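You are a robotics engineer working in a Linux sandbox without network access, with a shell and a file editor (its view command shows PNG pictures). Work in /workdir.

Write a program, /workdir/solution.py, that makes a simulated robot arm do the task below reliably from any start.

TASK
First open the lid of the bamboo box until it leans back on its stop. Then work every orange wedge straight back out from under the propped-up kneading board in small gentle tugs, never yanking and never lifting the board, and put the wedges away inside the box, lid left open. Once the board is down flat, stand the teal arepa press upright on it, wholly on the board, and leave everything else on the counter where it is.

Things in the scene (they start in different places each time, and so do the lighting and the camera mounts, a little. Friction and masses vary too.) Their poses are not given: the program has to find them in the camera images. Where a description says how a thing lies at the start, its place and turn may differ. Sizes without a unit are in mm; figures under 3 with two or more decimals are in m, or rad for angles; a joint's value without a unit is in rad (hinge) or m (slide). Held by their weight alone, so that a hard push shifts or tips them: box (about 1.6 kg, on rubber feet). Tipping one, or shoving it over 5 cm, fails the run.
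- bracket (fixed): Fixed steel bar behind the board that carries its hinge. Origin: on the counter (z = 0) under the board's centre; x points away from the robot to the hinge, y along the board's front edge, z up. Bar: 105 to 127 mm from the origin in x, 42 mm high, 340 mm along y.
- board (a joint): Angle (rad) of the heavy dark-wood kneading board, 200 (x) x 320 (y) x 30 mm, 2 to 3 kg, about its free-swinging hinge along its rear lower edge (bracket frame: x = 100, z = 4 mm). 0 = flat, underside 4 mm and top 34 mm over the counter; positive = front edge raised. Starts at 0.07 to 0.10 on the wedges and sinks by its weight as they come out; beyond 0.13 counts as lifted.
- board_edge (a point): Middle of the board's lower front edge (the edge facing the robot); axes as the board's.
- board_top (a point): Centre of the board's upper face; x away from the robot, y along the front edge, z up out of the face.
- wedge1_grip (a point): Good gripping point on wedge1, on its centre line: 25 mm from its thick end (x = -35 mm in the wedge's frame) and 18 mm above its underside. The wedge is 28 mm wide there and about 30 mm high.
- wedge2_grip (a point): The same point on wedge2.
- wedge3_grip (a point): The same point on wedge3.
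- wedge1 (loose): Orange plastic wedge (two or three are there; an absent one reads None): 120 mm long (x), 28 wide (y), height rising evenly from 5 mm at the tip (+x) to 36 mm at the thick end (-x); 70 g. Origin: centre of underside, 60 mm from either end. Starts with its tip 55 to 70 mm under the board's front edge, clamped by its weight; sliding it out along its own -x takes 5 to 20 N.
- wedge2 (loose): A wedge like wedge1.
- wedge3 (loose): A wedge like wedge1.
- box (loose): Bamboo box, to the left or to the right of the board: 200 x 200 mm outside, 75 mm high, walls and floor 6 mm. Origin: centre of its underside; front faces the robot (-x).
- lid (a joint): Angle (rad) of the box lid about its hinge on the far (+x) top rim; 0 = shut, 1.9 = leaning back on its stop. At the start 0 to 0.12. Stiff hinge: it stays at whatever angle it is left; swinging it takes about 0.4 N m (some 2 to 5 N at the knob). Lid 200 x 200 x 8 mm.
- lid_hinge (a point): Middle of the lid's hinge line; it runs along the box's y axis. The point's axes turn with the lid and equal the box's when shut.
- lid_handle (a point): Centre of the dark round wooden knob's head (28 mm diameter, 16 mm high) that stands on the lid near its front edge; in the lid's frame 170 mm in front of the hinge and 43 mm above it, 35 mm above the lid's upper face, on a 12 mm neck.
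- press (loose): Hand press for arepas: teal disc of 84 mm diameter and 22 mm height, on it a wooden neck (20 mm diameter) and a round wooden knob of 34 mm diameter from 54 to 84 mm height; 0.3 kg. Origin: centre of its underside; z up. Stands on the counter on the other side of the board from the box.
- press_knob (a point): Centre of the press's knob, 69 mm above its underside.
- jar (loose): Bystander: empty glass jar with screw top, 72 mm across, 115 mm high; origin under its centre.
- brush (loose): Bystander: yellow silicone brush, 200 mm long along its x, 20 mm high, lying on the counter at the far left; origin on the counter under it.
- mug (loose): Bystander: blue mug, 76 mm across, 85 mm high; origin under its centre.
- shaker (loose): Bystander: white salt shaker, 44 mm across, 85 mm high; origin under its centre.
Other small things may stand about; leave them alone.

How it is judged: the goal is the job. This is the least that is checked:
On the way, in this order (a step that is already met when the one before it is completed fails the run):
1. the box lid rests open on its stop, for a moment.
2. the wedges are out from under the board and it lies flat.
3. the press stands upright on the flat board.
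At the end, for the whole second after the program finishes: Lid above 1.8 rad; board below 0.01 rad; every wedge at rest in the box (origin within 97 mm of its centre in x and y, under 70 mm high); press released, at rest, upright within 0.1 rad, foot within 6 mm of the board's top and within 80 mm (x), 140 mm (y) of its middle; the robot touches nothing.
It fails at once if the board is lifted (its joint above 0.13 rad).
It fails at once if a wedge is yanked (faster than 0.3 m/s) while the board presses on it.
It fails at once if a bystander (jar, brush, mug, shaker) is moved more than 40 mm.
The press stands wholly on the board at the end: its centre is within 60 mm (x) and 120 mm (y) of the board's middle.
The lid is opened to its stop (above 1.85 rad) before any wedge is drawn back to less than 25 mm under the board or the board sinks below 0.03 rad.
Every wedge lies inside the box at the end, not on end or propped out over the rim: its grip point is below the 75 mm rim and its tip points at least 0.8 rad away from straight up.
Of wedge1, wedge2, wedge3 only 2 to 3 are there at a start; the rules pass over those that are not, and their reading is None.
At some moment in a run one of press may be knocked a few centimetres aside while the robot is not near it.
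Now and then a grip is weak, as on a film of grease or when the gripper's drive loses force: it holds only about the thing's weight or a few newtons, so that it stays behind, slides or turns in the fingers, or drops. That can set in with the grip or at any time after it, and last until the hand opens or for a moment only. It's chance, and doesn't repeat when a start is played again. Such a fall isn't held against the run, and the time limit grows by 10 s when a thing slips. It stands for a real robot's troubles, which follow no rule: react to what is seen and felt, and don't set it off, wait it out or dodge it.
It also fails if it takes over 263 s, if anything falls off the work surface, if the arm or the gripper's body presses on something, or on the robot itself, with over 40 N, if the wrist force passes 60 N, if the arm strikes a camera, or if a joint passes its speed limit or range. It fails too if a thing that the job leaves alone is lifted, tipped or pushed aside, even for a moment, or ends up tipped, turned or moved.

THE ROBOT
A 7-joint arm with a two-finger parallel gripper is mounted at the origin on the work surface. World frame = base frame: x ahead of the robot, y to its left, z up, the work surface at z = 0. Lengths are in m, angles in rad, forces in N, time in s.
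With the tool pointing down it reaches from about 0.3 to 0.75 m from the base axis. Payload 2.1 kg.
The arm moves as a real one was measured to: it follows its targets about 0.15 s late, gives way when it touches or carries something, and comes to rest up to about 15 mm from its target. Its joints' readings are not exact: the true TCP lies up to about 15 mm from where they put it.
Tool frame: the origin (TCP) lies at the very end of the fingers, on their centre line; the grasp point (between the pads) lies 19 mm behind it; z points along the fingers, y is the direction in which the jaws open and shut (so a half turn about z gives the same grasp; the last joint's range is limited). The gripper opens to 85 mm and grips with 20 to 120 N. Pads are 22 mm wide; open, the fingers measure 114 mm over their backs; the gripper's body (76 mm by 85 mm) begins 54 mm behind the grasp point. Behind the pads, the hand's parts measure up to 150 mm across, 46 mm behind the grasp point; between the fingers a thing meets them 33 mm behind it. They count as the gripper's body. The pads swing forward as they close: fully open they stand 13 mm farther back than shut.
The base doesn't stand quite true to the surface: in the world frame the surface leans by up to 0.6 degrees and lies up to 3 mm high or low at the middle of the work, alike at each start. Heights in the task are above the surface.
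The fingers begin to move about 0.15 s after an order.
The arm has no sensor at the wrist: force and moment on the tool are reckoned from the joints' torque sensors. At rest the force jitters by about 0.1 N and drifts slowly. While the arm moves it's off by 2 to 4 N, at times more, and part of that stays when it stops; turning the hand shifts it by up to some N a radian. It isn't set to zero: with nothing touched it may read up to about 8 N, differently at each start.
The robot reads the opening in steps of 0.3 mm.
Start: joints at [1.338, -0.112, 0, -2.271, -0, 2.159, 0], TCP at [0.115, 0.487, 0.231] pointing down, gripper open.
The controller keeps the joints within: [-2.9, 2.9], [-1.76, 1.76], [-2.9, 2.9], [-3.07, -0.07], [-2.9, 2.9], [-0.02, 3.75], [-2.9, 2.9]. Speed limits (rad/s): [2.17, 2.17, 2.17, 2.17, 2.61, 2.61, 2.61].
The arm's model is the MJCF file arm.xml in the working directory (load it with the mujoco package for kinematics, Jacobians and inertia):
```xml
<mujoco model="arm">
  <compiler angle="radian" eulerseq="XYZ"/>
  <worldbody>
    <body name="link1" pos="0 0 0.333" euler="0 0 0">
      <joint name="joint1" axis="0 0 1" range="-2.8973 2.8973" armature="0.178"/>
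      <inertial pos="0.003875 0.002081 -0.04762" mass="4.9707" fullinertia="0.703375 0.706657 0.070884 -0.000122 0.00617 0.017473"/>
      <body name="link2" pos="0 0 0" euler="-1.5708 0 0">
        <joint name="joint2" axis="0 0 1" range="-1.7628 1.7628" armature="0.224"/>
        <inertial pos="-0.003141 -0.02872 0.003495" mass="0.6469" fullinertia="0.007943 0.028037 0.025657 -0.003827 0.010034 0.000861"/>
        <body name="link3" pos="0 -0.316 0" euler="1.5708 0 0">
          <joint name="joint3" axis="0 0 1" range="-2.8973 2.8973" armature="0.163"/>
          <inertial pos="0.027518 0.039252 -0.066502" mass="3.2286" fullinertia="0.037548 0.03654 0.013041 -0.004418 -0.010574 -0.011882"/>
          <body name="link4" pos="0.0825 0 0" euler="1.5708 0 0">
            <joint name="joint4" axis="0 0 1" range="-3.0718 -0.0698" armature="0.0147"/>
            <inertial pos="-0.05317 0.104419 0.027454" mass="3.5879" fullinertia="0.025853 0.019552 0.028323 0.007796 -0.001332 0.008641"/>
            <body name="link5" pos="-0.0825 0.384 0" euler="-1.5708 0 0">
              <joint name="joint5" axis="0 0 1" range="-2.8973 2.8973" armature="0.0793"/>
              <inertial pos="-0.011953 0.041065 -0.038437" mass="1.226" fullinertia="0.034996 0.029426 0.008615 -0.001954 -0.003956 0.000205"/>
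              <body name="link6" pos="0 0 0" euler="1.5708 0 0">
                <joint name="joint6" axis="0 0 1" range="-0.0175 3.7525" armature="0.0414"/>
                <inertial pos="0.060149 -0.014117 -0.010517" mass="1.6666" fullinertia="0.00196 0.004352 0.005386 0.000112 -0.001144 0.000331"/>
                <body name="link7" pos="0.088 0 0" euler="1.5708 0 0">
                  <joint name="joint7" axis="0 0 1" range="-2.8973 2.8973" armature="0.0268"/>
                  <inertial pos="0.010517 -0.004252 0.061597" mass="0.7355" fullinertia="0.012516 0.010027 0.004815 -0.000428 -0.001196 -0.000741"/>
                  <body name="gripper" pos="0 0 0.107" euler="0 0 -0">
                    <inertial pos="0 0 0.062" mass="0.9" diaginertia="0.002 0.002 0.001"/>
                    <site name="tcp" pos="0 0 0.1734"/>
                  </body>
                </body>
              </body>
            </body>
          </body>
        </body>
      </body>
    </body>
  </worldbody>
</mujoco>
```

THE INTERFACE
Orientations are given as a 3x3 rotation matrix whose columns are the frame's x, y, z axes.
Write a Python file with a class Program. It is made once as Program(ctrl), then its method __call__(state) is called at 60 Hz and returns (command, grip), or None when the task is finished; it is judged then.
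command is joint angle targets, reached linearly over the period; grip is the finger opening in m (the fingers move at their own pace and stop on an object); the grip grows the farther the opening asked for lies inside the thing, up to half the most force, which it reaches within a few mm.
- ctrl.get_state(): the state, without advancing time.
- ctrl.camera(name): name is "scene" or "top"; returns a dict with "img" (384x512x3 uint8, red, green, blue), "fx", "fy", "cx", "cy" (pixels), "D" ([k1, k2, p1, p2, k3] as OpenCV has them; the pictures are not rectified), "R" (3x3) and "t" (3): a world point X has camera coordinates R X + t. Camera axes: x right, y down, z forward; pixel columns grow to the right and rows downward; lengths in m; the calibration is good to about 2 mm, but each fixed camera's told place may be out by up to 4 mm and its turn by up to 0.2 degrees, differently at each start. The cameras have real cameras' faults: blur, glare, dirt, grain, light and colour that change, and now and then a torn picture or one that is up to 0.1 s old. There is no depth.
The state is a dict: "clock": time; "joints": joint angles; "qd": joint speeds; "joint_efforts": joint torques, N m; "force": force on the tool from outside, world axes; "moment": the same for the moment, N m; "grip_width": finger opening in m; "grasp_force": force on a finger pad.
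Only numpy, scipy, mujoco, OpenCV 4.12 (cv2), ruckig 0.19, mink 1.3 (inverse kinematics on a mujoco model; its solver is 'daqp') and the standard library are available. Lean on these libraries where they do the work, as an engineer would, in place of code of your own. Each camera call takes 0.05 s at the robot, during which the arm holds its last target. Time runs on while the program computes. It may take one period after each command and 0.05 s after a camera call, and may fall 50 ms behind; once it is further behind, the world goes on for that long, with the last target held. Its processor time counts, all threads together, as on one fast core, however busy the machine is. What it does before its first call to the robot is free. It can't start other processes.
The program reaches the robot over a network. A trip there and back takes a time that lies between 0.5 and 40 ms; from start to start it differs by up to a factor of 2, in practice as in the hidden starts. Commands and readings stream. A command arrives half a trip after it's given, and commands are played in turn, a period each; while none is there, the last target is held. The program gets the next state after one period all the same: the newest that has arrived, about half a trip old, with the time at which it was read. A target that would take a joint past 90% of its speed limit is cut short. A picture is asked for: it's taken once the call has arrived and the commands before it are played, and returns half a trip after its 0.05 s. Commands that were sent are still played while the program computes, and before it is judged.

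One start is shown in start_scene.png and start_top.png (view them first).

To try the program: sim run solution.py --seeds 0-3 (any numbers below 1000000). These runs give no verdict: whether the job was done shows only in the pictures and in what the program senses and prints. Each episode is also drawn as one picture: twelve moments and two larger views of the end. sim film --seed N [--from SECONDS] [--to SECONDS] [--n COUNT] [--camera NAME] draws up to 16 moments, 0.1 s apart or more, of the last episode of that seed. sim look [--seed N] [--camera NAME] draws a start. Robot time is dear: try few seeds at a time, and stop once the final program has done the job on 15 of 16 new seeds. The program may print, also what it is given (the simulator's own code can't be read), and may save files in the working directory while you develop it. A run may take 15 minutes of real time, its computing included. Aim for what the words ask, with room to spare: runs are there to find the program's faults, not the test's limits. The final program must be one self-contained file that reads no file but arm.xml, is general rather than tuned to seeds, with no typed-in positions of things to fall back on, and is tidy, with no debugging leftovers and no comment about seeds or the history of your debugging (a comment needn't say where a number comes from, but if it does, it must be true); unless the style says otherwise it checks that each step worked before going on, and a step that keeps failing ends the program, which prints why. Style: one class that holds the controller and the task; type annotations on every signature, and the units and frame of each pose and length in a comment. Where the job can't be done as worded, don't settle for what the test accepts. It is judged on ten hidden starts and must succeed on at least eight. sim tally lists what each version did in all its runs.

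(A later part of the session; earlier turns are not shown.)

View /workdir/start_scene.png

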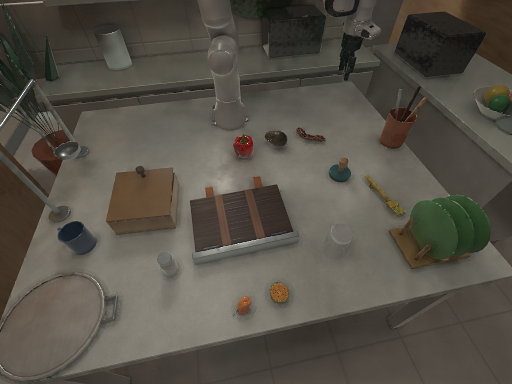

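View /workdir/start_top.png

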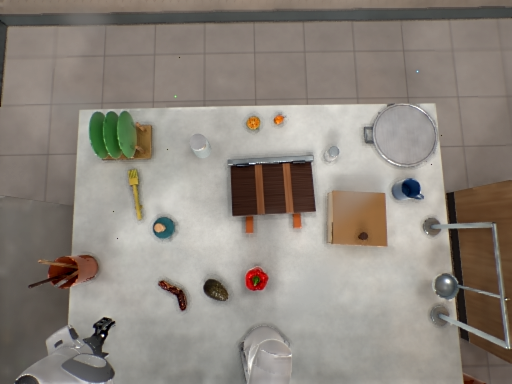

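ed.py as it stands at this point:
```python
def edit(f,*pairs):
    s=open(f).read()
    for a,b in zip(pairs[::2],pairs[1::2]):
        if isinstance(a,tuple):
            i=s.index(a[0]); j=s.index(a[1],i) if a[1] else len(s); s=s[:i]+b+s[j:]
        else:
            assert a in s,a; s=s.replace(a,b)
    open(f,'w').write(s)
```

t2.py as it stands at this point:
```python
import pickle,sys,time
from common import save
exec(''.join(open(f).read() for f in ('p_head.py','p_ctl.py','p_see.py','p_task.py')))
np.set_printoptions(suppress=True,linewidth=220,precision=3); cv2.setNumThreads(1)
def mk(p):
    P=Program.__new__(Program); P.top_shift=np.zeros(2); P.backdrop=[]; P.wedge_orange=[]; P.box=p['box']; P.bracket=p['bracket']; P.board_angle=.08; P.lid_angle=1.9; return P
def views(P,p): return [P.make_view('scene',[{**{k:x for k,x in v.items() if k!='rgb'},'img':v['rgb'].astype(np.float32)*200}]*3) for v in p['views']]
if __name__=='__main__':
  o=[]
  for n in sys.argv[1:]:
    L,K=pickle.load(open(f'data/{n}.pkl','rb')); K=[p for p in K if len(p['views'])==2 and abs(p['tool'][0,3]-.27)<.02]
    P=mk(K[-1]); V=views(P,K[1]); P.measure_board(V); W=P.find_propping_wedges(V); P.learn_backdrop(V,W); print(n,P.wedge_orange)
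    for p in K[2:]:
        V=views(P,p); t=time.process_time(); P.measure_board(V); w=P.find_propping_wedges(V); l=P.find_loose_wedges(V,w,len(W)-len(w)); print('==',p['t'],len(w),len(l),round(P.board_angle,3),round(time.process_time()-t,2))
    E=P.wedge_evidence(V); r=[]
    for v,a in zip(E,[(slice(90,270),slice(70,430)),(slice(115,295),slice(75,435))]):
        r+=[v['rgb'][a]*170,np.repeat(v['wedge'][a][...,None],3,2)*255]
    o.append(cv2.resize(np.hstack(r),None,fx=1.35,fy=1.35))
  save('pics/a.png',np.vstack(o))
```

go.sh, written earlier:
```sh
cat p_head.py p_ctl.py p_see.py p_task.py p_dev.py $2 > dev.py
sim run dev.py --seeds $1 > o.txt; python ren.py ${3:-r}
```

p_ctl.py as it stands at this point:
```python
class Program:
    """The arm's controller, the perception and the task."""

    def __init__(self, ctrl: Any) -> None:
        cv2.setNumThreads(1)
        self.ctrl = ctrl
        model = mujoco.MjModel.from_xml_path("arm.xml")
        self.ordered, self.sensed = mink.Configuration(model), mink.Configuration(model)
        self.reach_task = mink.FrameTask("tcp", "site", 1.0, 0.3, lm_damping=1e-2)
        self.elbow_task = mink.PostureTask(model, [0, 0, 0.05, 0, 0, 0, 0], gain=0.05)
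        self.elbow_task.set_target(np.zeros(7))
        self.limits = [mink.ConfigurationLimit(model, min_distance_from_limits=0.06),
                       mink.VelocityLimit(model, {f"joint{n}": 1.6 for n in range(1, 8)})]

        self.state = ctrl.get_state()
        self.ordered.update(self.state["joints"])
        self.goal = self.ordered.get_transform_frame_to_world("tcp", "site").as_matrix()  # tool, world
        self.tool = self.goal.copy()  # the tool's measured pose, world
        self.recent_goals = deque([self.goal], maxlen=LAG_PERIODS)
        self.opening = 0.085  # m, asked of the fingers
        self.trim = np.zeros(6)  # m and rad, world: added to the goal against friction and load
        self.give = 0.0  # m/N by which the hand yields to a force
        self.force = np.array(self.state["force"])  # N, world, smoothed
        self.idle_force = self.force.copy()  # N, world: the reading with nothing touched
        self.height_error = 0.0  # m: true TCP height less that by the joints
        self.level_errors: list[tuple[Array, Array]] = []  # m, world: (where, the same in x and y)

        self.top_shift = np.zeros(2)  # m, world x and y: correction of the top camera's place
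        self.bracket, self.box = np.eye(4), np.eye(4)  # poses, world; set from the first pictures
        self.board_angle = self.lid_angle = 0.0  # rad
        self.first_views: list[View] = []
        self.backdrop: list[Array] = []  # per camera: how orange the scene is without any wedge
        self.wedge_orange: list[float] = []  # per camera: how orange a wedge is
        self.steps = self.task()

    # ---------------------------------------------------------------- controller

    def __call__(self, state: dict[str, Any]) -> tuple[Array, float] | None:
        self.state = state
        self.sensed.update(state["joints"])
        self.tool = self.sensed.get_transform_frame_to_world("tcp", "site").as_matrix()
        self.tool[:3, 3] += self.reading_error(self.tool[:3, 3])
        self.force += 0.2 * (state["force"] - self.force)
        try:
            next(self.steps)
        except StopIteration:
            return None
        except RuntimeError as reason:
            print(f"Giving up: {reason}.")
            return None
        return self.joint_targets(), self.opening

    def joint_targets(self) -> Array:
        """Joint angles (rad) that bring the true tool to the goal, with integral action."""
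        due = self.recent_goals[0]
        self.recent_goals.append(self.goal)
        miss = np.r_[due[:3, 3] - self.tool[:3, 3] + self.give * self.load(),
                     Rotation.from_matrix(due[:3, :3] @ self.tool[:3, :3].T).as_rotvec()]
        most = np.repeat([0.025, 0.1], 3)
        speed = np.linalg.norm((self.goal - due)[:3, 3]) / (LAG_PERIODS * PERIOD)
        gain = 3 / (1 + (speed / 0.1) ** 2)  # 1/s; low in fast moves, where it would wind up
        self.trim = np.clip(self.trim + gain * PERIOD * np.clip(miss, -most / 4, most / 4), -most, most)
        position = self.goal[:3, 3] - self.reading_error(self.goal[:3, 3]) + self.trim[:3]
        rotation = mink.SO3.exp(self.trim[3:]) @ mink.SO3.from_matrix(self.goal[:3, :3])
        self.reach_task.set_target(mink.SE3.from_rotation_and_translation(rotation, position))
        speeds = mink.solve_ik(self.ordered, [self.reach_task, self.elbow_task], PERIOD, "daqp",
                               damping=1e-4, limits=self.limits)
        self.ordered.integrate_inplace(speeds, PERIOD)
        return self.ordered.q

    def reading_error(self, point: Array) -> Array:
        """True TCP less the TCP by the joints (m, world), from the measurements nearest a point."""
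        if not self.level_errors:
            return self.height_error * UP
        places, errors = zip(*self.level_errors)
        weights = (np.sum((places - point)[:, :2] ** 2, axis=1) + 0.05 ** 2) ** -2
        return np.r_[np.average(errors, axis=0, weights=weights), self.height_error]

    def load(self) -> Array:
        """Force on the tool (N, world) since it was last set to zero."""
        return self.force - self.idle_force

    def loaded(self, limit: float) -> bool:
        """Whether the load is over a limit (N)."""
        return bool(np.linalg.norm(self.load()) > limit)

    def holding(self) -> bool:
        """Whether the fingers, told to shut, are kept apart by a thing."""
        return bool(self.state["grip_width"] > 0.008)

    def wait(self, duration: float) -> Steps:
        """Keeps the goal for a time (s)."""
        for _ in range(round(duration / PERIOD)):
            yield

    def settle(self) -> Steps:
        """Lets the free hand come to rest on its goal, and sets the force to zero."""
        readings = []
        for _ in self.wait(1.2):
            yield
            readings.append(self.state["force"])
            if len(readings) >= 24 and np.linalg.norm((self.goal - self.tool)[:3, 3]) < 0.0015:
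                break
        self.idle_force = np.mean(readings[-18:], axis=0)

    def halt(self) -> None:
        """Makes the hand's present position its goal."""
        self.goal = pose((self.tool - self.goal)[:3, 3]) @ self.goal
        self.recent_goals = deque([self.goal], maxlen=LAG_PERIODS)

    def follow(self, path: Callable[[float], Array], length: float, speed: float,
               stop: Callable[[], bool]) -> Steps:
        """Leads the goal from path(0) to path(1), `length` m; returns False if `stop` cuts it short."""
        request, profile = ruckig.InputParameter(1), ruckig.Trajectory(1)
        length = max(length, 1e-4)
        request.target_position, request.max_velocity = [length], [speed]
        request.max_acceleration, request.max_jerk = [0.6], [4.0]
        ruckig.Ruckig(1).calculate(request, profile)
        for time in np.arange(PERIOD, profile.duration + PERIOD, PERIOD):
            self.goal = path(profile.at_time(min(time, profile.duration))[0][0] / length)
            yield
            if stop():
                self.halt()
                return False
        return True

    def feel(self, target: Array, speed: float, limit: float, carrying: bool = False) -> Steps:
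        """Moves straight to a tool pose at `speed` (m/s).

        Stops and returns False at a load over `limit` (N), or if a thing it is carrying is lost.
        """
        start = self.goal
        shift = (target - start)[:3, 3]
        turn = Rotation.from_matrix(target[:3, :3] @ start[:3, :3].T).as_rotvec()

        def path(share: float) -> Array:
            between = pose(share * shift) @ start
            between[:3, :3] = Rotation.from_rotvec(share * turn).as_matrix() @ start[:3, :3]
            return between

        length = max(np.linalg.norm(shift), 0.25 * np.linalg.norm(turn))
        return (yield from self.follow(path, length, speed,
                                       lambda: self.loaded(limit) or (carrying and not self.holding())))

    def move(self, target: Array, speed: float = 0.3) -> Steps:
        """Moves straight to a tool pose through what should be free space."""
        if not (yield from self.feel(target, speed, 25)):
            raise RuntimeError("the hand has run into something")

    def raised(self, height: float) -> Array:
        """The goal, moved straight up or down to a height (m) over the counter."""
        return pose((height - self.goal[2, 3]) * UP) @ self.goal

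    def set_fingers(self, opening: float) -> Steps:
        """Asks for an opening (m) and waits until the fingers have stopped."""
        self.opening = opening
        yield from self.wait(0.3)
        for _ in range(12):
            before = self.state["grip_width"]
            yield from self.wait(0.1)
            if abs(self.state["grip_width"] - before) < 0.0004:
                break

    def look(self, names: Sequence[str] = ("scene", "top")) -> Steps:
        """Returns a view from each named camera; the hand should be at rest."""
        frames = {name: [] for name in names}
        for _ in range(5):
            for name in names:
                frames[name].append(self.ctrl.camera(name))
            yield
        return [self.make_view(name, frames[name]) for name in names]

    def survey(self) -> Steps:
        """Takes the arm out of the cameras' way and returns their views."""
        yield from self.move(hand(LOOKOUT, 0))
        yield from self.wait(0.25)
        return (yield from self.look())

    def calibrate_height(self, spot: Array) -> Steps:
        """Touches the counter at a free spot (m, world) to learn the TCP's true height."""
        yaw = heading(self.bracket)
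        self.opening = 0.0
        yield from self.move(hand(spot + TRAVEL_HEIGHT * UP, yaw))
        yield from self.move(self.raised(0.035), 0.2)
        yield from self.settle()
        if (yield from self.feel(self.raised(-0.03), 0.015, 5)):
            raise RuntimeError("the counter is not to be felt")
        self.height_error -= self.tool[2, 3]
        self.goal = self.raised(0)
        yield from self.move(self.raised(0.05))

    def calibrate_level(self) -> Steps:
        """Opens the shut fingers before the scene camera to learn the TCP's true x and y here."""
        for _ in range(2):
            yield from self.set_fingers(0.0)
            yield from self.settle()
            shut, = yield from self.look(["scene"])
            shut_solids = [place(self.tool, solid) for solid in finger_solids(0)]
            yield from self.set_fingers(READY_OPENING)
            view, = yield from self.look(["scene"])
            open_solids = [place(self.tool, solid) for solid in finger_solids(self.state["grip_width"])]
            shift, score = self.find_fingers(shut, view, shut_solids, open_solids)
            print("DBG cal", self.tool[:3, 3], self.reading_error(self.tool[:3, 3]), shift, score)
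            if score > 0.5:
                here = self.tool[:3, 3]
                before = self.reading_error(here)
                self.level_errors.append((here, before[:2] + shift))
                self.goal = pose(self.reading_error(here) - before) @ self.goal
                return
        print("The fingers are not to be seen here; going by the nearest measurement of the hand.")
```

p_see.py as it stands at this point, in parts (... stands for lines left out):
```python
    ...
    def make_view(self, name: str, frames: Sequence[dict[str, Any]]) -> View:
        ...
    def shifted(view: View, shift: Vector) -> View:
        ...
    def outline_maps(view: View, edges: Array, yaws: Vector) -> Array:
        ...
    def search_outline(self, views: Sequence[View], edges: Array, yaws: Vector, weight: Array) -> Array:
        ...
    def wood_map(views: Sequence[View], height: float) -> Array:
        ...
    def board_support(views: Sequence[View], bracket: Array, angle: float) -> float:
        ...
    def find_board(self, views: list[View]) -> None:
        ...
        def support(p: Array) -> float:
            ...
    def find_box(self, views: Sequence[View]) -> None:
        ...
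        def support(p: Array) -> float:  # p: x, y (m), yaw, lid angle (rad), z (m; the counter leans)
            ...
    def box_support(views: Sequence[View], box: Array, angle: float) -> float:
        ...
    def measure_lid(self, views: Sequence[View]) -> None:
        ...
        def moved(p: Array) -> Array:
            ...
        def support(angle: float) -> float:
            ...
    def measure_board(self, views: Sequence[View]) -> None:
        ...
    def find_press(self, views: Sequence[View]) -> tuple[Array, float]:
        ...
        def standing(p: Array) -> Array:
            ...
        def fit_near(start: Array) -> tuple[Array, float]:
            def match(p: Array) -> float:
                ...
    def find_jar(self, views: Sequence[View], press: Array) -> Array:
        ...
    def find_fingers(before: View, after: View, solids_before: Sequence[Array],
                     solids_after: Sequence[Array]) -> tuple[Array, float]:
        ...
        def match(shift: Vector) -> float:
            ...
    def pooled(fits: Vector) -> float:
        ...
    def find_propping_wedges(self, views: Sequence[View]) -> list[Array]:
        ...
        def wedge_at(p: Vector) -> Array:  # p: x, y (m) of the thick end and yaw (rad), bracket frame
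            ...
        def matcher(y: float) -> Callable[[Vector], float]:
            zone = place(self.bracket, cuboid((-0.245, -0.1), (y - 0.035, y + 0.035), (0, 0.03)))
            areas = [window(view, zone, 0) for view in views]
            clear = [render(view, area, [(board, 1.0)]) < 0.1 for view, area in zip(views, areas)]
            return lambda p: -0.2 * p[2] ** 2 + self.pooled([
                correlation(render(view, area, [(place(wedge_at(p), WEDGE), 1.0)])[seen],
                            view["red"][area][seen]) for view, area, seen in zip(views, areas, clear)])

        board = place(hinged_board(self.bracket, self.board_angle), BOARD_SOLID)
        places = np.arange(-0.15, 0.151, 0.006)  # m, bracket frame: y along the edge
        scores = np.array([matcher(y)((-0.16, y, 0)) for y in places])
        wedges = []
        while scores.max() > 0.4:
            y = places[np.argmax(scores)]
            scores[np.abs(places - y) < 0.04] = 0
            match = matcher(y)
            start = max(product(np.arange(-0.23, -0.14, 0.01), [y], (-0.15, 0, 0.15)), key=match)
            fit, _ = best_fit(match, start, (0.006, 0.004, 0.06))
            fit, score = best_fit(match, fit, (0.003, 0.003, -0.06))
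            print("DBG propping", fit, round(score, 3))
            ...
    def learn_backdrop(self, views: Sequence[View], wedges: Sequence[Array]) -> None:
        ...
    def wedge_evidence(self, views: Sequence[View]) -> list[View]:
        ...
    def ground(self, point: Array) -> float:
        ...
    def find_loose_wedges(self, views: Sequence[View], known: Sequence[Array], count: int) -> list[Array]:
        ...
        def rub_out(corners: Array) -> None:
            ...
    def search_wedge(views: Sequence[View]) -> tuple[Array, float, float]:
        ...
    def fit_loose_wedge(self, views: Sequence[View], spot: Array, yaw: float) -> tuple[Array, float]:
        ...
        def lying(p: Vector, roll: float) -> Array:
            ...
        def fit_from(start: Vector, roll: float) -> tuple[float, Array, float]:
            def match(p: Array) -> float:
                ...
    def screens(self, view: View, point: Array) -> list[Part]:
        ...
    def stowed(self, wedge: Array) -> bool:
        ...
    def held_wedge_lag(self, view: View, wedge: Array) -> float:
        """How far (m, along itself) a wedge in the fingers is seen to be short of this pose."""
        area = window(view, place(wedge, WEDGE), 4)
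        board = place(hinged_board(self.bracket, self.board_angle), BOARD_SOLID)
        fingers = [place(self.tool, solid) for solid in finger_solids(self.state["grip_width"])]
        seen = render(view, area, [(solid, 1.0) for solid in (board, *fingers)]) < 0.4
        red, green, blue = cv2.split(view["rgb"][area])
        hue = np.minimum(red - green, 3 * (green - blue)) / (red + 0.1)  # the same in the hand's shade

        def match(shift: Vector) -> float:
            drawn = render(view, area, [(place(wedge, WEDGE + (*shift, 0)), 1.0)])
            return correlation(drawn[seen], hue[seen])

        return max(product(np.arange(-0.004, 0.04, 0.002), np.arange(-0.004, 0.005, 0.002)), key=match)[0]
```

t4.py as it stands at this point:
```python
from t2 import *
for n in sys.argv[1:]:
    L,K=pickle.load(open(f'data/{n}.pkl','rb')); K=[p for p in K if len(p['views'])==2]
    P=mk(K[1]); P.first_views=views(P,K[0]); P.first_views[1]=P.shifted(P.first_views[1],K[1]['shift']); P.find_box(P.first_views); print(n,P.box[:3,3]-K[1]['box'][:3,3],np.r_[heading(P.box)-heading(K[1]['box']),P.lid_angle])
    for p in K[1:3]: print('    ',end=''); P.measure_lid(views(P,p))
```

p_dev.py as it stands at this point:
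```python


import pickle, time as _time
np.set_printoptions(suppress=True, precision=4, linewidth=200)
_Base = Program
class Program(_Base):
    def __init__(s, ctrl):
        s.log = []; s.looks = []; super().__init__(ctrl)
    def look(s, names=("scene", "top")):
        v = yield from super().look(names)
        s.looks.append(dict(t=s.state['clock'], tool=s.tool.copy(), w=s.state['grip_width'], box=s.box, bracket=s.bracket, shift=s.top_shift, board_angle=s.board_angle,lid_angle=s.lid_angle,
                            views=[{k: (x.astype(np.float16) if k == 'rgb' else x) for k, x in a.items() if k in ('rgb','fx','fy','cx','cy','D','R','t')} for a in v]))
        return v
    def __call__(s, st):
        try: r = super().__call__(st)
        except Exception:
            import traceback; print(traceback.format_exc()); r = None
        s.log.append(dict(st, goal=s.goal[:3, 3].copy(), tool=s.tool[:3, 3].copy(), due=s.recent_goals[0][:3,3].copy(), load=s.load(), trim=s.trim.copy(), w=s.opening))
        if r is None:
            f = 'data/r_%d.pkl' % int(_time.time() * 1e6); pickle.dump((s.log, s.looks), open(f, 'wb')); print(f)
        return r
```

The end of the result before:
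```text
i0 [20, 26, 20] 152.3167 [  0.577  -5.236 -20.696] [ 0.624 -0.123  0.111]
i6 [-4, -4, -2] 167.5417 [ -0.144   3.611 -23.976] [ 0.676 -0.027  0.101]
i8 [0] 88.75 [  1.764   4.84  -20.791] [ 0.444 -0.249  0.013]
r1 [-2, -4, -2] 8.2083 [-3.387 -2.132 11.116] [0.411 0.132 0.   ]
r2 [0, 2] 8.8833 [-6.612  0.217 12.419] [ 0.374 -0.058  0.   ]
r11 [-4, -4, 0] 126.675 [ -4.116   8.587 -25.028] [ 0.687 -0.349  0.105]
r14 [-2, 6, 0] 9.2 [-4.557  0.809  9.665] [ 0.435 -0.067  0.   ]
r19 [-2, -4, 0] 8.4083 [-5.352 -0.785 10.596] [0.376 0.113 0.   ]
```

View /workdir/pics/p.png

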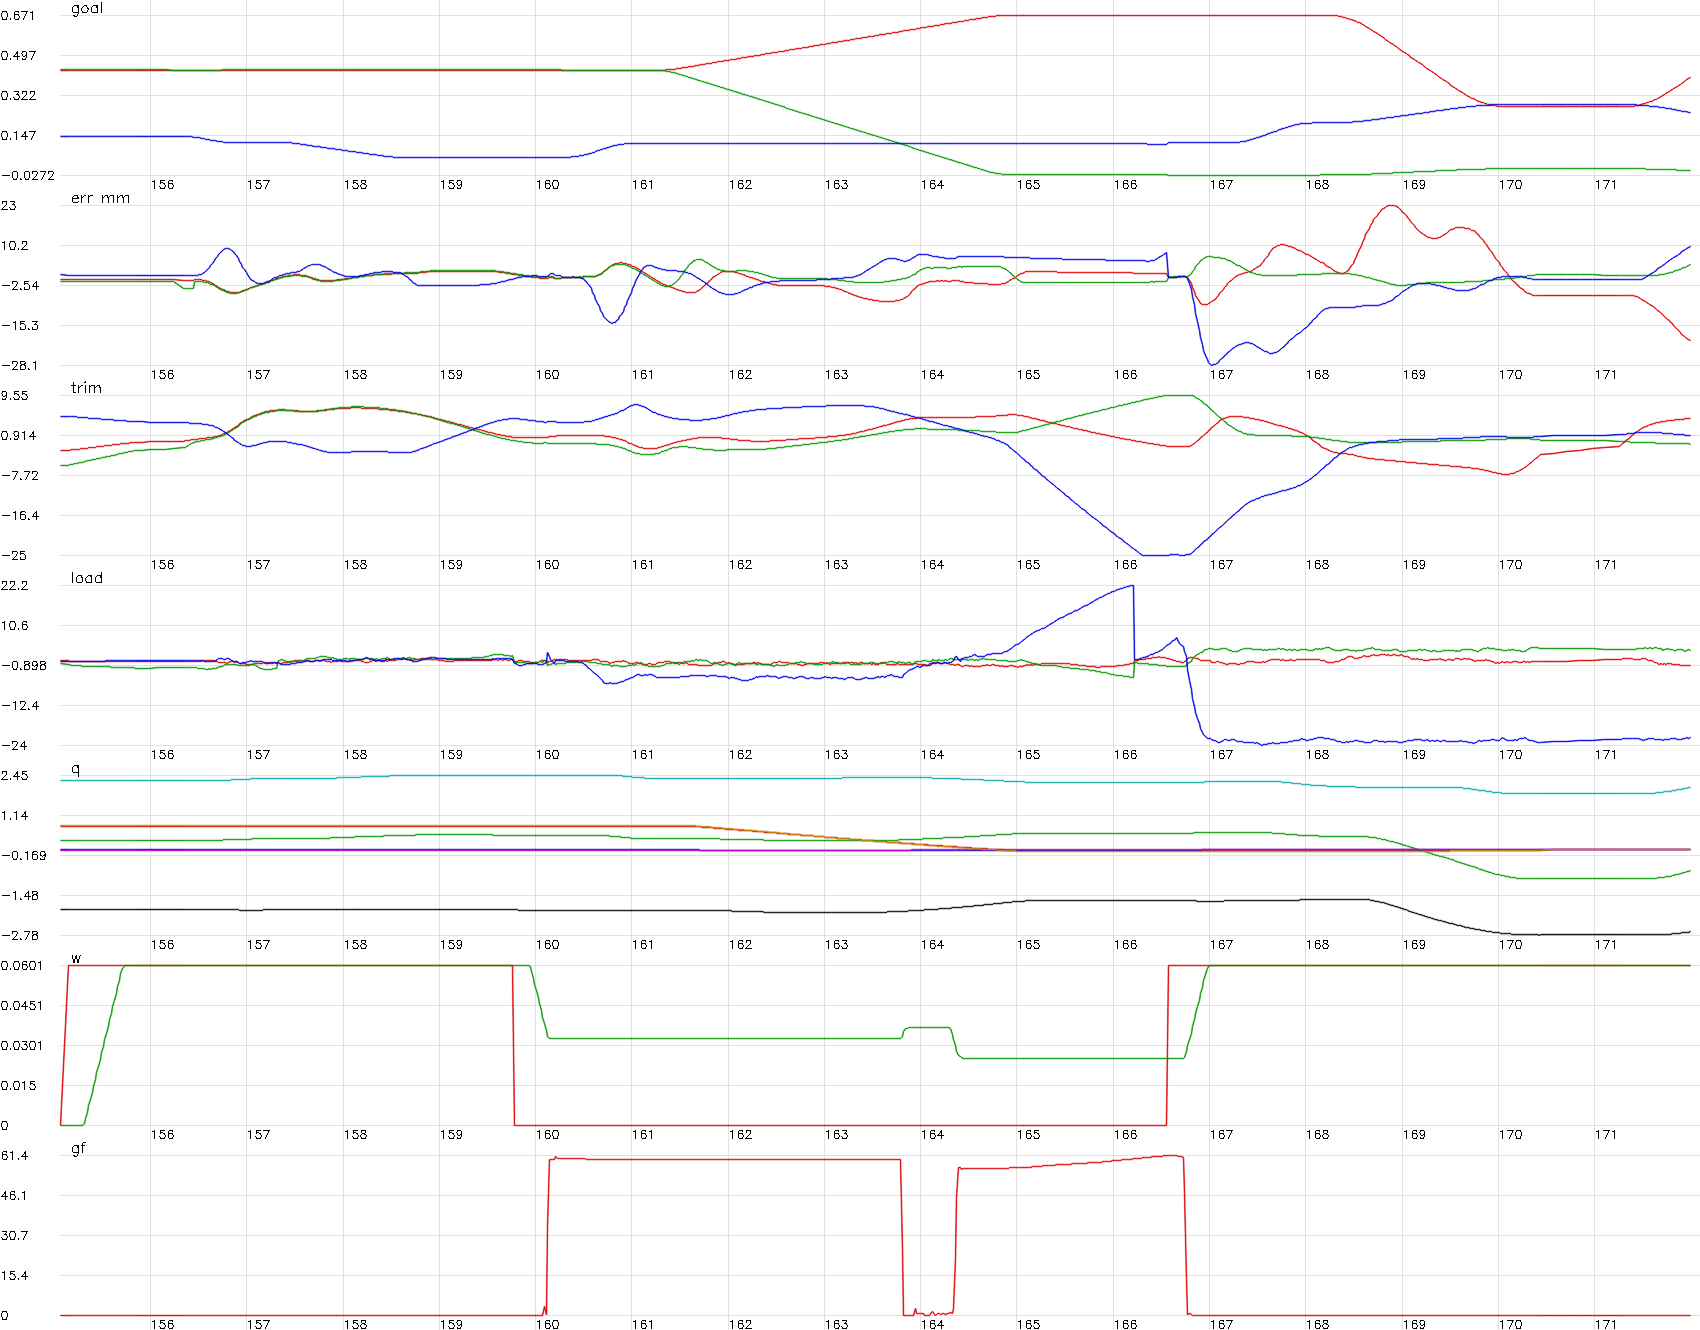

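```bash
cd /workdir; python - <<'E'
from ed import edit
edit('p_ctl.py',('    def settle','    def halt'),'''    def settle(self) -> Steps:
        """Lets the hand come to rest on its goal and sets the force to zero, unless it meets something."""
        before, readings = self.force.copy(), []
        for _ in range(round(1.2 / PERIOD)):
            yield
            if np.linalg.norm(self.force - before) > 6 and self.loaded(6):
                self.halt()
                return
            readings.append(self.state["force"])
            if len(readings) >= 24 and np.linalg.norm((self.goal - self.tool)[:3, 3]) < 0.0015:
                break
        self.idle_force = np.mean(readings[-18:], axis=0)

''')
edit('p_see.py',"""(red + 0.1)  # the same in the hand's shade
""","""(red + 0.1)
        hue = np.clip(hue, 0, 0.4 * np.percentile(hue, 90))  # the wedge is dull in the hand's shade
""")
E
cat > t7.py <<'E'
from t2 import *
for n in sys.argv[1:]:
    L,K=pickle.load(open(f'data/{n}.pkl','rb')); r=[]
    for p in K:
        if .025<p['w']<.03:
            P=mk(p); P.board_angle=p['board_angle']; P.tool=p['tool']; P.state={'grip_width':p['w']}; v=views(P,p)[0]
            w=pose((*p['tool'][:2,3],0),heading(p['tool']))@pose((.038,0,0))
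            r.append(round(P.held_wedge_lag(v,w)*1000))
            if n=='i0':
                x=np.arange(-.07,.01,.006); u=project(v,place(w,np.c_[x,0*x,.0205-.258*x])); print((cv2.remap(v['rgb'],u[None],None,1)[0].T*100).round())
    print(n,r)
E
python t7.py i0 i6 i8 r1 r2 r11 r14 r19
```

```text
[[ 35.  77.  74.  70.  84.  80.  80.  84.  85.  92.  97. 104. 108. 107.]
 [ 35.  73.  74.  72.  69.  56.  53.  60.  58.  60.  65.  67.  70.  71.]
 [ 39.  78.  79.  74.  61.  46.  42.  49.  50.  49.  49.  51.  54.  52.]]
[[ 35.  46.  48.  51.  55.  58.  66.  77.  85.  92.  98.  98. 100. 100.]
 [ 35.  40.  40.  37.  40.  41.  44.  53.  58.  61.  63.  65.  65.  63.]
 [ 37.  47.  40.  38.  36.  34.  34.  42.  48.  44.  49.  50.  48.  47.]]
[[ 44.  67.  54.  54.  56.  65.  70.  72.  87.  94.  97. 102. 109. 107.]
 [ 37.  58.  40.  38.  36.  48.  52.  47.  57.  63.  66.  66.  68.  68.]
 [ 44.  55.  41.  38.  37.  43.  44.  43.  48.  47.  48.  52.  54.  52.]]
i0 [16, 12, 10]
i6 [-4, -4, -4]
i8 [-2]
r1 [-4, -4, -4]
r2 [-2, 0]
r11 [-4, -4, -2]
r14 [-4, 4, -2]
r19 [-2, -4, -4]
```

```bash
cd /workdir; python - <<'E'
from ed import edit
edit('p_see.py',('        red, green, blue = cv2.split(view["rgb"][area])','        hue = np.clip'),'''        hue = view["red"][area] / (view["rgb"][area][..., 0] + 0.05)
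''',"0.4 * np.percentile","0.5 * np.percentile")
E
python t7.py i0 i6 i8 r1 r2 r11 r14 r19 | grep '^[ir]'
python - <<'E'
from ed import edit
edit('p_dev.py',"            f = 'data/r_","            wk=[round(l['clock'],1) for a,l in zip(s.log[::6],s.log[30::6]) if a['w']==0==l['w'] and min(a['grip_width'],l['grip_width'])>.02 and max(a['grip_width'],l['grip_width'])<.036 and l['grasp_force']<45]; print('WEAK',wk[:1],wk[-1:])\n            f = 'data/r_")
E
(sh go.sh 8 inj.py i; sh go.sh 11,21,12,9,22,100,101) | grep -v -e 'DBG cal' -e 'DBG propping' -e 'DBG knob' -e 'DBG jar'
```

```text
i0 [14, -4, -4]
i6 [-4, -4, -4]
i8 [-4]
r1 [-4, -4, -4]
r2 [-2, 0]
r11 [-4, -4, -2]
r14 [-4, 4, -4]
r19 [-2, -4, -4]
seed 8: stopped at 87.46 s: the arm or the gripper's body pressed on something with over 40 N (gripper body on box_c4) (87.46 s, 2.23 s of it while the program computed)
  peaks (forces smoothed over 0.04 s; joint_speed as a share of its limit): {'wrist_N': 16.61, 'joint_speed': 0.55}
  printed:
    DBG lid 1.246 [-0.0023 -0.     -0.0052  1.26  ]
    DBG push True 1.7 1.91 [0.0014 0.0002 0.    ]
    DBG lid 1.8900000000000008 [-0.0031 -0.0014  0.0042  1.9074]
    DBG round 45.4 2 0 0 0 0 0.057
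    DBG grasp 0.0269 59.5 [ 0.7884  0.5569 -0.5963] [ 0.0002 -0.0001  0.0007]
    INJECT 0 52.4
    A wedge stayed behind.
    DBG round 60.5 2 0 0 0 0 0.057
    DBG grasp 0.0269 60.9 [-0.1929 -0.8599 -2.2897] [-0.0001  0.0002  0.0001]
    DBG lag -0.004
    INJECT 1 75.2
    A wedge has dropped or caught on the way.
    DBG loose 0.92 0.95 [ 0.4357 -0.2711  0.    ] [-0.1251  0.      0.    ] False
    DBG loose 0.16 0.0 [ 0.463 -0.296  0.006] [0. 0. 0.] False
    DBG round 80.3 1 0 1 0 1 0.03
    Picking up a loose wedge.
    DBG grasp 0.0329 54.4 [-0.6104  3.0155  5.3164] [0.0041 0.0062 0.0004]
seed 8 drawn, picture: /workdir/pics/film_38_8.png
1 run

seed 11: ran (145.5 s, 4.59 s of it while the program computed)
  peaks (forces smoothed over 0.04 s; joint_speed as a share of its limit): {'wrist_N': 11.63, 'joint_speed': 0.54}
  printed:
    DBG lid 1.24 [-0.0008  0.0015 -0.0127  1.2469]
    DBG push True 1.7 2.21 [ 0.0001 -0.0004  0.0012]
    DBG lid 1.9040000000000008 [-0.0004  0.0002 -0.0039  1.9058]
    DBG round 44.5 3 0 0 0 0 0.072
    DBG grasp 0.0269 60.8 [ 0.7566 -0.8462 -0.29  ] [0.0016 0.     0.0009]
    DBG lag 0.0
    DBG stow -0.0027 0.0269 61.0
    DBG loose 0.31 0.39 [ 0.5408 -0.4548  0.006 ] [0.2048 0.     0.    ] False
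    DBG loose 0.25 0.52 [ 0.4493 -0.4803  0.02  ] [ 0.073   0.     -1.5708] False
    DBG round 69.4 2 0 0 1 0 0.075
    DBG grasp 0.0269 61.6 [ 1.4614  0.8064 -0.0134] [ 0.0015 -0.0003  0.0007]
    DBG lag -0.004
    DBG stow -0.0025 0.0269 61.7
    DBG loose 0.95 0.8 [ 0.4914 -0.4142  0.006 ] [-0.0018  0.      0.    ] True
    DBG loose 0.91 0.83 [ 0.4927 -0.3222  0.006 ] [0.0395 0.     0.    ] True
    DBG round 95.5 1 2 0 2 0 0.072
    DBG grasp 0.0272 59.5 [ 0.9062 -1.3929 -2.163 ] [ 0.0003 -0.0013 -0.0008]
    DBG lag -0.004
    DBG stow -0.0029 0.0272 59.3
    DBG loose 0.96 0.8 [ 0.4918 -0.4163  0.006 ] [0.0517 0.     0.    ] True
    DBG loose 0.91 0.84 [ 0.4949 -0.3304  0.02  ] [ 0.1744  0.     -1.5708] True
    DBG loose 0.91 0.88 [ 0.4684 -0.3682  0.006 ] [-0.006  0.     0.   ] True
    DBG round 121.2 0 3 0 3 0 -0.015
    DBG press 121.2 [-0.1544  0.4606  0.    ] 0.93
    DBG grasp 0.0327 60.0 [-0.4322  0.0065  0.8139] [-0.0004 -0.0009  0.0007]
    DBG down True -0.0034
    DBG press 143.7 [0.0025 0.0041 0.034 ] 0.79
    Done: lid on its stop, wedges in the box, press on the flat board.
    WEAK [] []
    data/r_1799219606842728.pkl
seed 21: ran (129.04 s, 4.28 s of it while the program computed)
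  peaks (forces smoothed over 0.04 s; joint_speed as a share of its limit): {'wrist_N': 9.84, 'joint_speed': 0.55}
  printed:
    DBG lid 1.176 [-0.003   0.0004 -0.0152  1.1983]
    DBG push True 1.7 2.1 [-0.0072 -0.0011  0.0022]
    DBG lid 1.8760000000000008 [-0.0031 -0.0005 -0.0179  1.8929]
    DBG round 43.7 2 0 0 0 0 0.075
    DBG grasp 0.0272 59.7 [-0.935   1.6433 -0.6908] [ 0.0019  0.0005 -0.0006]
    DBG lag -0.004
    DBG stow -0.0026 0.0272 59.7
    DBG loose 1.43 0.83 [0.5019 0.4167 0.006 ] [-0.0434  0.      0.    ] True
    DBG round 68.7 1 1 0 1 0 0.078
    DBG grasp 0.0269 60.8 [ 0.3469  1.1924 -1.5509] [ 0.001   0.0002 -0.0017]
    DBG lag 0.038
    A wedge slid in the fingers.
    DBG loose 1.43 0.83 [0.5017 0.4168 0.006 ] [-0.0421  0.      0.    ] True
    DBG loose 1.09 0.79 [0.4882 0.0397 0.    ] [-0.0013  0.      0.    ] False
    DBG round 86.0 0 1 1 1 0 -0.0
    Picking up a loose wedge.
    DBG grasp 0.0266 62.9 [ 0.7639 -1.2332  1.3987] [0.0009 0.0003 0.0011]
    DBG stow -0.0026 0.0266 63.1
    DBG loose 1.47 0.92 [0.5001 0.3274 0.006 ] [0.0182 0.     0.    ] True
    DBG loose 1.43 0.83 [0.5016 0.4168 0.006 ] [-0.0464  0.      0.    ] True
    DBG round 104.9 0 2 0 2 0 -0.0
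    DBG press 104.9 [-0.0422 -0.3929  0.    ] 0.94
    DBG grasp 0.0327 60.0 [ 1.0072  0.2317 -0.701 ] [-0.0006  0.0003  0.0009]
    DBG down True 0.0032
    DBG press 127.3 [0.0057 0.003  0.034 ] 0.76
    Done: lid on its stop, wedges in the box, press on the flat board.
    WEAK [] []
    data/r_1799219579880745.pkl
seed 12: ran (119.02 s, 3.39 s of it while the program computed)
  peaks (forces smoothed over 0.04 s; joint_speed as a share of its limit): {'wrist_N': 11.74, 'joint_speed': 0.54}
  printed:
    DBG lid 1.226 [ 0.0014 -0.0061  0.0168  1.2278]
    DBG push True 1.7 1.86 [ 0.0003 -0.      0.0006]
    DBG lid 1.8960000000000008 [-0.0016 -0.0011 -0.0085  1.9044]
    DBG round 44.7 2 0 0 0 0 0.066
    DBG grasp 0.0269 61.0 [ 0.3487 -0.6934 -0.1893] [0.001  0.0005 0.0013]
    DBG lag -0.002
    DBG stow -0.0025 0.0269 61.2
    DBG loose 0.75 0.91 [0.4538 0.5107 0.006 ] [0.1542 0.     0.    ] True
    DBG round 70.3 1 1 0 1 0 0.066
    DBG grasp 0.0269 61.6 [ 0.5323  0.3298 -3.5168] [ 0.0008  0.0003 -0.0017]
    DBG lag -0.002
    DBG stow -0.0026 0.0269 61.6
    DBG loose 0.75 0.91 [0.4539 0.5101 0.006 ] [0.1572 0.     0.    ] True
    DBG loose 0.63 0.94 [0.4595 0.4169 0.006 ] [0.0943 0.     0.    ] True
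    DBG round 95.1 0 2 0 2 0 -0.021
    DBG press 95.1 [ 0.0485 -0.3088  0.    ] 0.97
    DBG grasp 0.0327 60.0 [ 0.9058 -0.106   0.8837] [-0.0008  0.0001  0.0011]
    DBG down True 0.002
    DBG press 117.4 [-0.0025 -0.0011  0.034 ] 0.78
    Done: lid on its stop, wedges in the box, press on the flat board.
    WEAK [] []
    data/r_1799219571082055.pkl
seed 9: ran (146.27 s, 5.28 s of it while the program computed)
  peaks (forces smoothed over 0.04 s; joint_speed as a share of its limit): {'wrist_N': 10.23, 'joint_speed': 0.57}
  printed:
    DBG lid 1.214 [-0.0004 -0.0044  0.0015  1.2352]
    DBG push True 1.7 2.0 [-0.0072 -0.0018  0.0022]
    DBG lid 1.8880000000000008 [-0.0025 -0.0031  0.0052  1.8992]
    DBG round 43.9 3 0 0 0 0 0.072
    DBG grasp 0.0269 61.2 [ 0.4002 -0.0857  0.2909] [ 0.0017  0.0004 -0.    ]
    DBG lag -0.004
    DBG stow -0.0026 0.0269 61.3
    DBG loose 0.67 0.77 [0.5241 0.4452 0.006 ] [0.0443 0.     0.    ] True
    DBG loose 0.3 0.36 [ 0.7388 -0.0194  0.051 ] [-0.2206  0.      1.5708] False
    DBG round 70.1 2 1 0 1 0 0.072
    DBG grasp 0.0269 60.2 [ 0.4028  0.7475 -0.2617] [ 0.0012  0.0008 -0.0017]
    DBG lag -0.004
    DBG stow -0.0025 0.0269 60.2
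    DBG loose 0.65 0.76 [0.5229 0.4445 0.006 ] [0.0328 0.     0.    ] True
    DBG loose 0.61 0.76 [0.5299 0.3554 0.006 ] [0.1403 0.     0.    ] True
    DBG loose 0.29 0.34 [ 0.6964 -0.021   0.0367] [-0.0349  0.      0.    ] False
    DBG round 96.3 1 2 0 2 0 0.072
    DBG grasp 0.0269 61.7 [ 2.0448 -1.6653 -0.4204] [ 0.0007 -0.0017 -0.0013]
    DBG lag -0.004
    DBG stow -0.0027 0.0269 61.9
    DBG loose 0.82 0.49 [0.5026 0.3771 0.006 ] [-0.2473  0.      0.    ] True
    DBG loose 0.6 0.55 [0.5317 0.4376 0.006 ] [0.2701 0.     0.    ] True
    DBG loose 0.44 0.45 [0.5356 0.3374 0.02  ] [-3.0207  0.      1.5708] True
    DBG loose 0.39 0.36 [ 0.6663 -0.0374  0.048 ] [-2.2436  0.     -1.5708] False
    DBG round 123.3 0 1 0 3 0 -0.012
    DBG press 123.3 [-0.2369 -0.3418  0.    ] 0.96
    DBG grasp 0.0327 59.9 [ 0.2356  0.7542 -0.3519] [0.0002 0.0004 0.0008]
    DBG down True 0.0054
    DBG press 144.4 [0.001  0.0023 0.034 ] 0.8
    Done: lid on its stop, wedges in the box, press on the flat board.
    WEAK [] []
    data/r_1799219614176626.pkl
seed 22: ran (144.8 s, 4.58 s of it while the program computed)
  peaks (forces smoothed over 0.04 s; joint_speed as a share of its limit): {'wrist_N': 11.34, 'joint_speed': 0.54}
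  printed:
    DBG lid 1.226 [-0.0006 -0.0021  0.0047  1.2344]
    DBG push True 1.7 2.14 [-0.0002  0.0001  0.0013]
    DBG lid 1.9000000000000008 [-0.0028 -0.0009 -0.0044  1.9127]
    DBG round 43.9 3 0 0 0 0 0.072
    DBG grasp 0.0269 61.2 [ 0.9595 -0.4631 -0.9193] [0.0016 0.0002 0.0008]
    DBG lag -0.004
    DBG stow -0.0025 0.0269 61.4
    DBG loose 0.94 0.77 [0.5108 0.4087 0.006 ] [-0.0908  0.      0.    ] True
    DBG round 69.1 2 1 0 1 0 0.075
    DBG grasp 0.0269 61.1 [ 1.3365  1.7513 -0.1483] [0.0016 0.0005 0.0007]
    DBG lag -0.004
    DBG stow -0.0027 0.0269 61.3
    DBG loose 0.96 0.77 [0.5104 0.4087 0.006 ] [-0.0906  0.      0.    ] True
    DBG loose 0.8 0.89 [0.4965 0.3184 0.006 ] [-0.1311  0.      0.    ] True
    DBG round 94.0 1 2 0 2 0 0.072
    DBG grasp 0.0269 60.8 [ 1.2725 -1.5624 -1.4771] [ 0.0005 -0.0021 -0.0006]
    DBG lag -0.004
    DBG stow -0.0027 0.0269 60.8
    DBG loose 0.79 0.73 [0.5117 0.4087 0.006 ] [-0.1051  0.      0.    ] True
    DBG loose 0.77 0.81 [0.4754 0.3644 0.006 ] [-0.1281  0.      0.    ] True
    DBG loose 0.7 0.89 [0.4978 0.3168 0.006 ] [-0.0739  0.      0.    ] True
    DBG round 120.5 0 3 0 3 0 -0.012
    DBG press 120.5 [ 0.0313 -0.2546  0.    ] 0.86
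    DBG grasp 0.0327 60.2 [ 0.5756  1.5666 -0.0423] [-0.0011  0.0008  0.0007]
    DBG down True 0.0011
    DBG press 143.1 [0.0026 0.0019 0.034 ] 0.81
    Done: lid on its stop, wedges in the box, press on the flat board.
    WEAK [] []
    data/r_1799219781203813.pkl
seed 100: ran (120.03 s, 3.49 s of it while the program computed)
  peaks (forces smoothed over 0.04 s; joint_speed as a share of its limit): {'wrist_N': 11.77, 'joint_speed': 0.54}
  printed:
    DBG lid 1.216 [-0.0001 -0.001   0.0005  1.2196]
    DBG push True 1.7 2.36 [-0.0023 -0.0005  0.0024]
    DBG lid 1.9020000000000008 [-0.001  -0.0012 -0.0049  1.9048]
    DBG round 44.5 2 0 0 0 0 0.081
    DBG grasp 0.0272 59.7 [ 1.1412  0.1734 -1.7926] [ 0.0005  0.0007 -0.0006]
    DBG lag -0.004
    DBG stow -0.0025 0.0272 59.6
    DBG loose 0.99 0.79 [0.474  0.4598 0.006 ] [0.1072 0.     0.    ] True
    DBG round 69.7 1 1 0 1 0 0.078
    DBG grasp 0.0269 60.8 [ 0.9841  0.6611 -2.223 ] [ 0.0002  0.0006 -0.0001]
    DBG lag 0.0
    DBG stow -0.0026 0.0269 61.4
    DBG loose 1.02 0.79 [0.4739 0.4596 0.006 ] [0.0881 0.     0.    ] True
    DBG loose 1.01 0.89 [0.4714 0.366  0.006 ] [-0.0468  0.      0.    ] True
    DBG round 94.9 0 2 0 2 0 -0.003
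    DBG press 94.9 [ 0.0233 -0.4648  0.    ] 0.92
    DBG grasp 0.0327 60.0 [-1.3651 -0.0702 -0.3208] [ 0.0012 -0.0013  0.0004]
    DBG down True 0.0032
    DBG press 118.3 [0.0029 0.0026 0.034 ] 0.83
    Done: lid on its stop, wedges in the box, press on the flat board.
    WEAK [77.7] [77.8]
    data/r_1799219760402119.pkl
seed 101: ran (116.78 s, 3.32 s of it while the program computed)
  peaks (forces smoothed over 0.04 s; joint_speed as a share of its limit): {'wrist_N': 11.53, 'joint_speed': 0.54}
  printed:
    DBG lid 1.238 [ 0.0004 -0.0033  0.0132  1.242 ]
    DBG push True 1.7 2.43 [ 0.0009 -0.0015  0.0005]
    DBG lid 1.8980000000000008 [-0.0031 -0.0012 -0.007   1.912 ]
    DBG round 44.7 2 0 0 0 0 0.072
    DBG grasp 0.0269 60.3 [ 0.2011  0.2797 -0.4826] [0.0013 0.0002 0.001 ]
    DBG lag 0.0
    DBG stow -0.0025 0.0269 60.5
    DBG loose 1.16 0.77 [0.4921 0.4465 0.006 ] [0.0072 0.     0.    ] True
    DBG round 69.8 1 1 0 1 0 0.072
    DBG grasp 0.0269 61.2 [ 1.9656 -0.4655 -1.878 ] [ 0.0004  0.0001 -0.001 ]
    DBG lag 0.002
    DBG stow -0.0027 0.0269 59.8
    DBG loose 1.18 0.77 [0.4922 0.4465 0.006 ] [0.0095 0.     0.    ] True
    DBG loose 1.06 0.9 [0.4779 0.3557 0.006 ] [-0.1042  0.      0.    ] True
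    DBG round 95.8 0 2 0 2 0 -0.015
    DBG press 95.8 [-0.1215 -0.2442  0.    ] 0.96
    DBG grasp 0.0327 59.8 [-0.5143 -0.6842  0.6562] [-0.0009  0.0005  0.0008]
    DBG down True 0.0034
    DBG press 115.2 [0.0007 0.0013 0.034 ] 0.82
    Done: lid on its stop, wedges in the box, press on the flat board.
    WEAK [76.5] [79.3]
    data/r_1799219778257560.pkl
seed 9 drawn, picture: /workdir/pics/film_45_9.png
seed 11 drawn, picture: /workdir/pics/film_45_11.png
seed 12 drawn, picture: /workdir/pics/film_45_12.png
seed 21 drawn, picture: /workdir/pics/film_45_21.png
seed 22 drawn, picture: /workdir/pics/film_45_22.png
seed 100 drawn, picture: /workdir/pics/film_45_100.png
seed 101 drawn, picture: /workdir/pics/film_45_101.png
7 run
```

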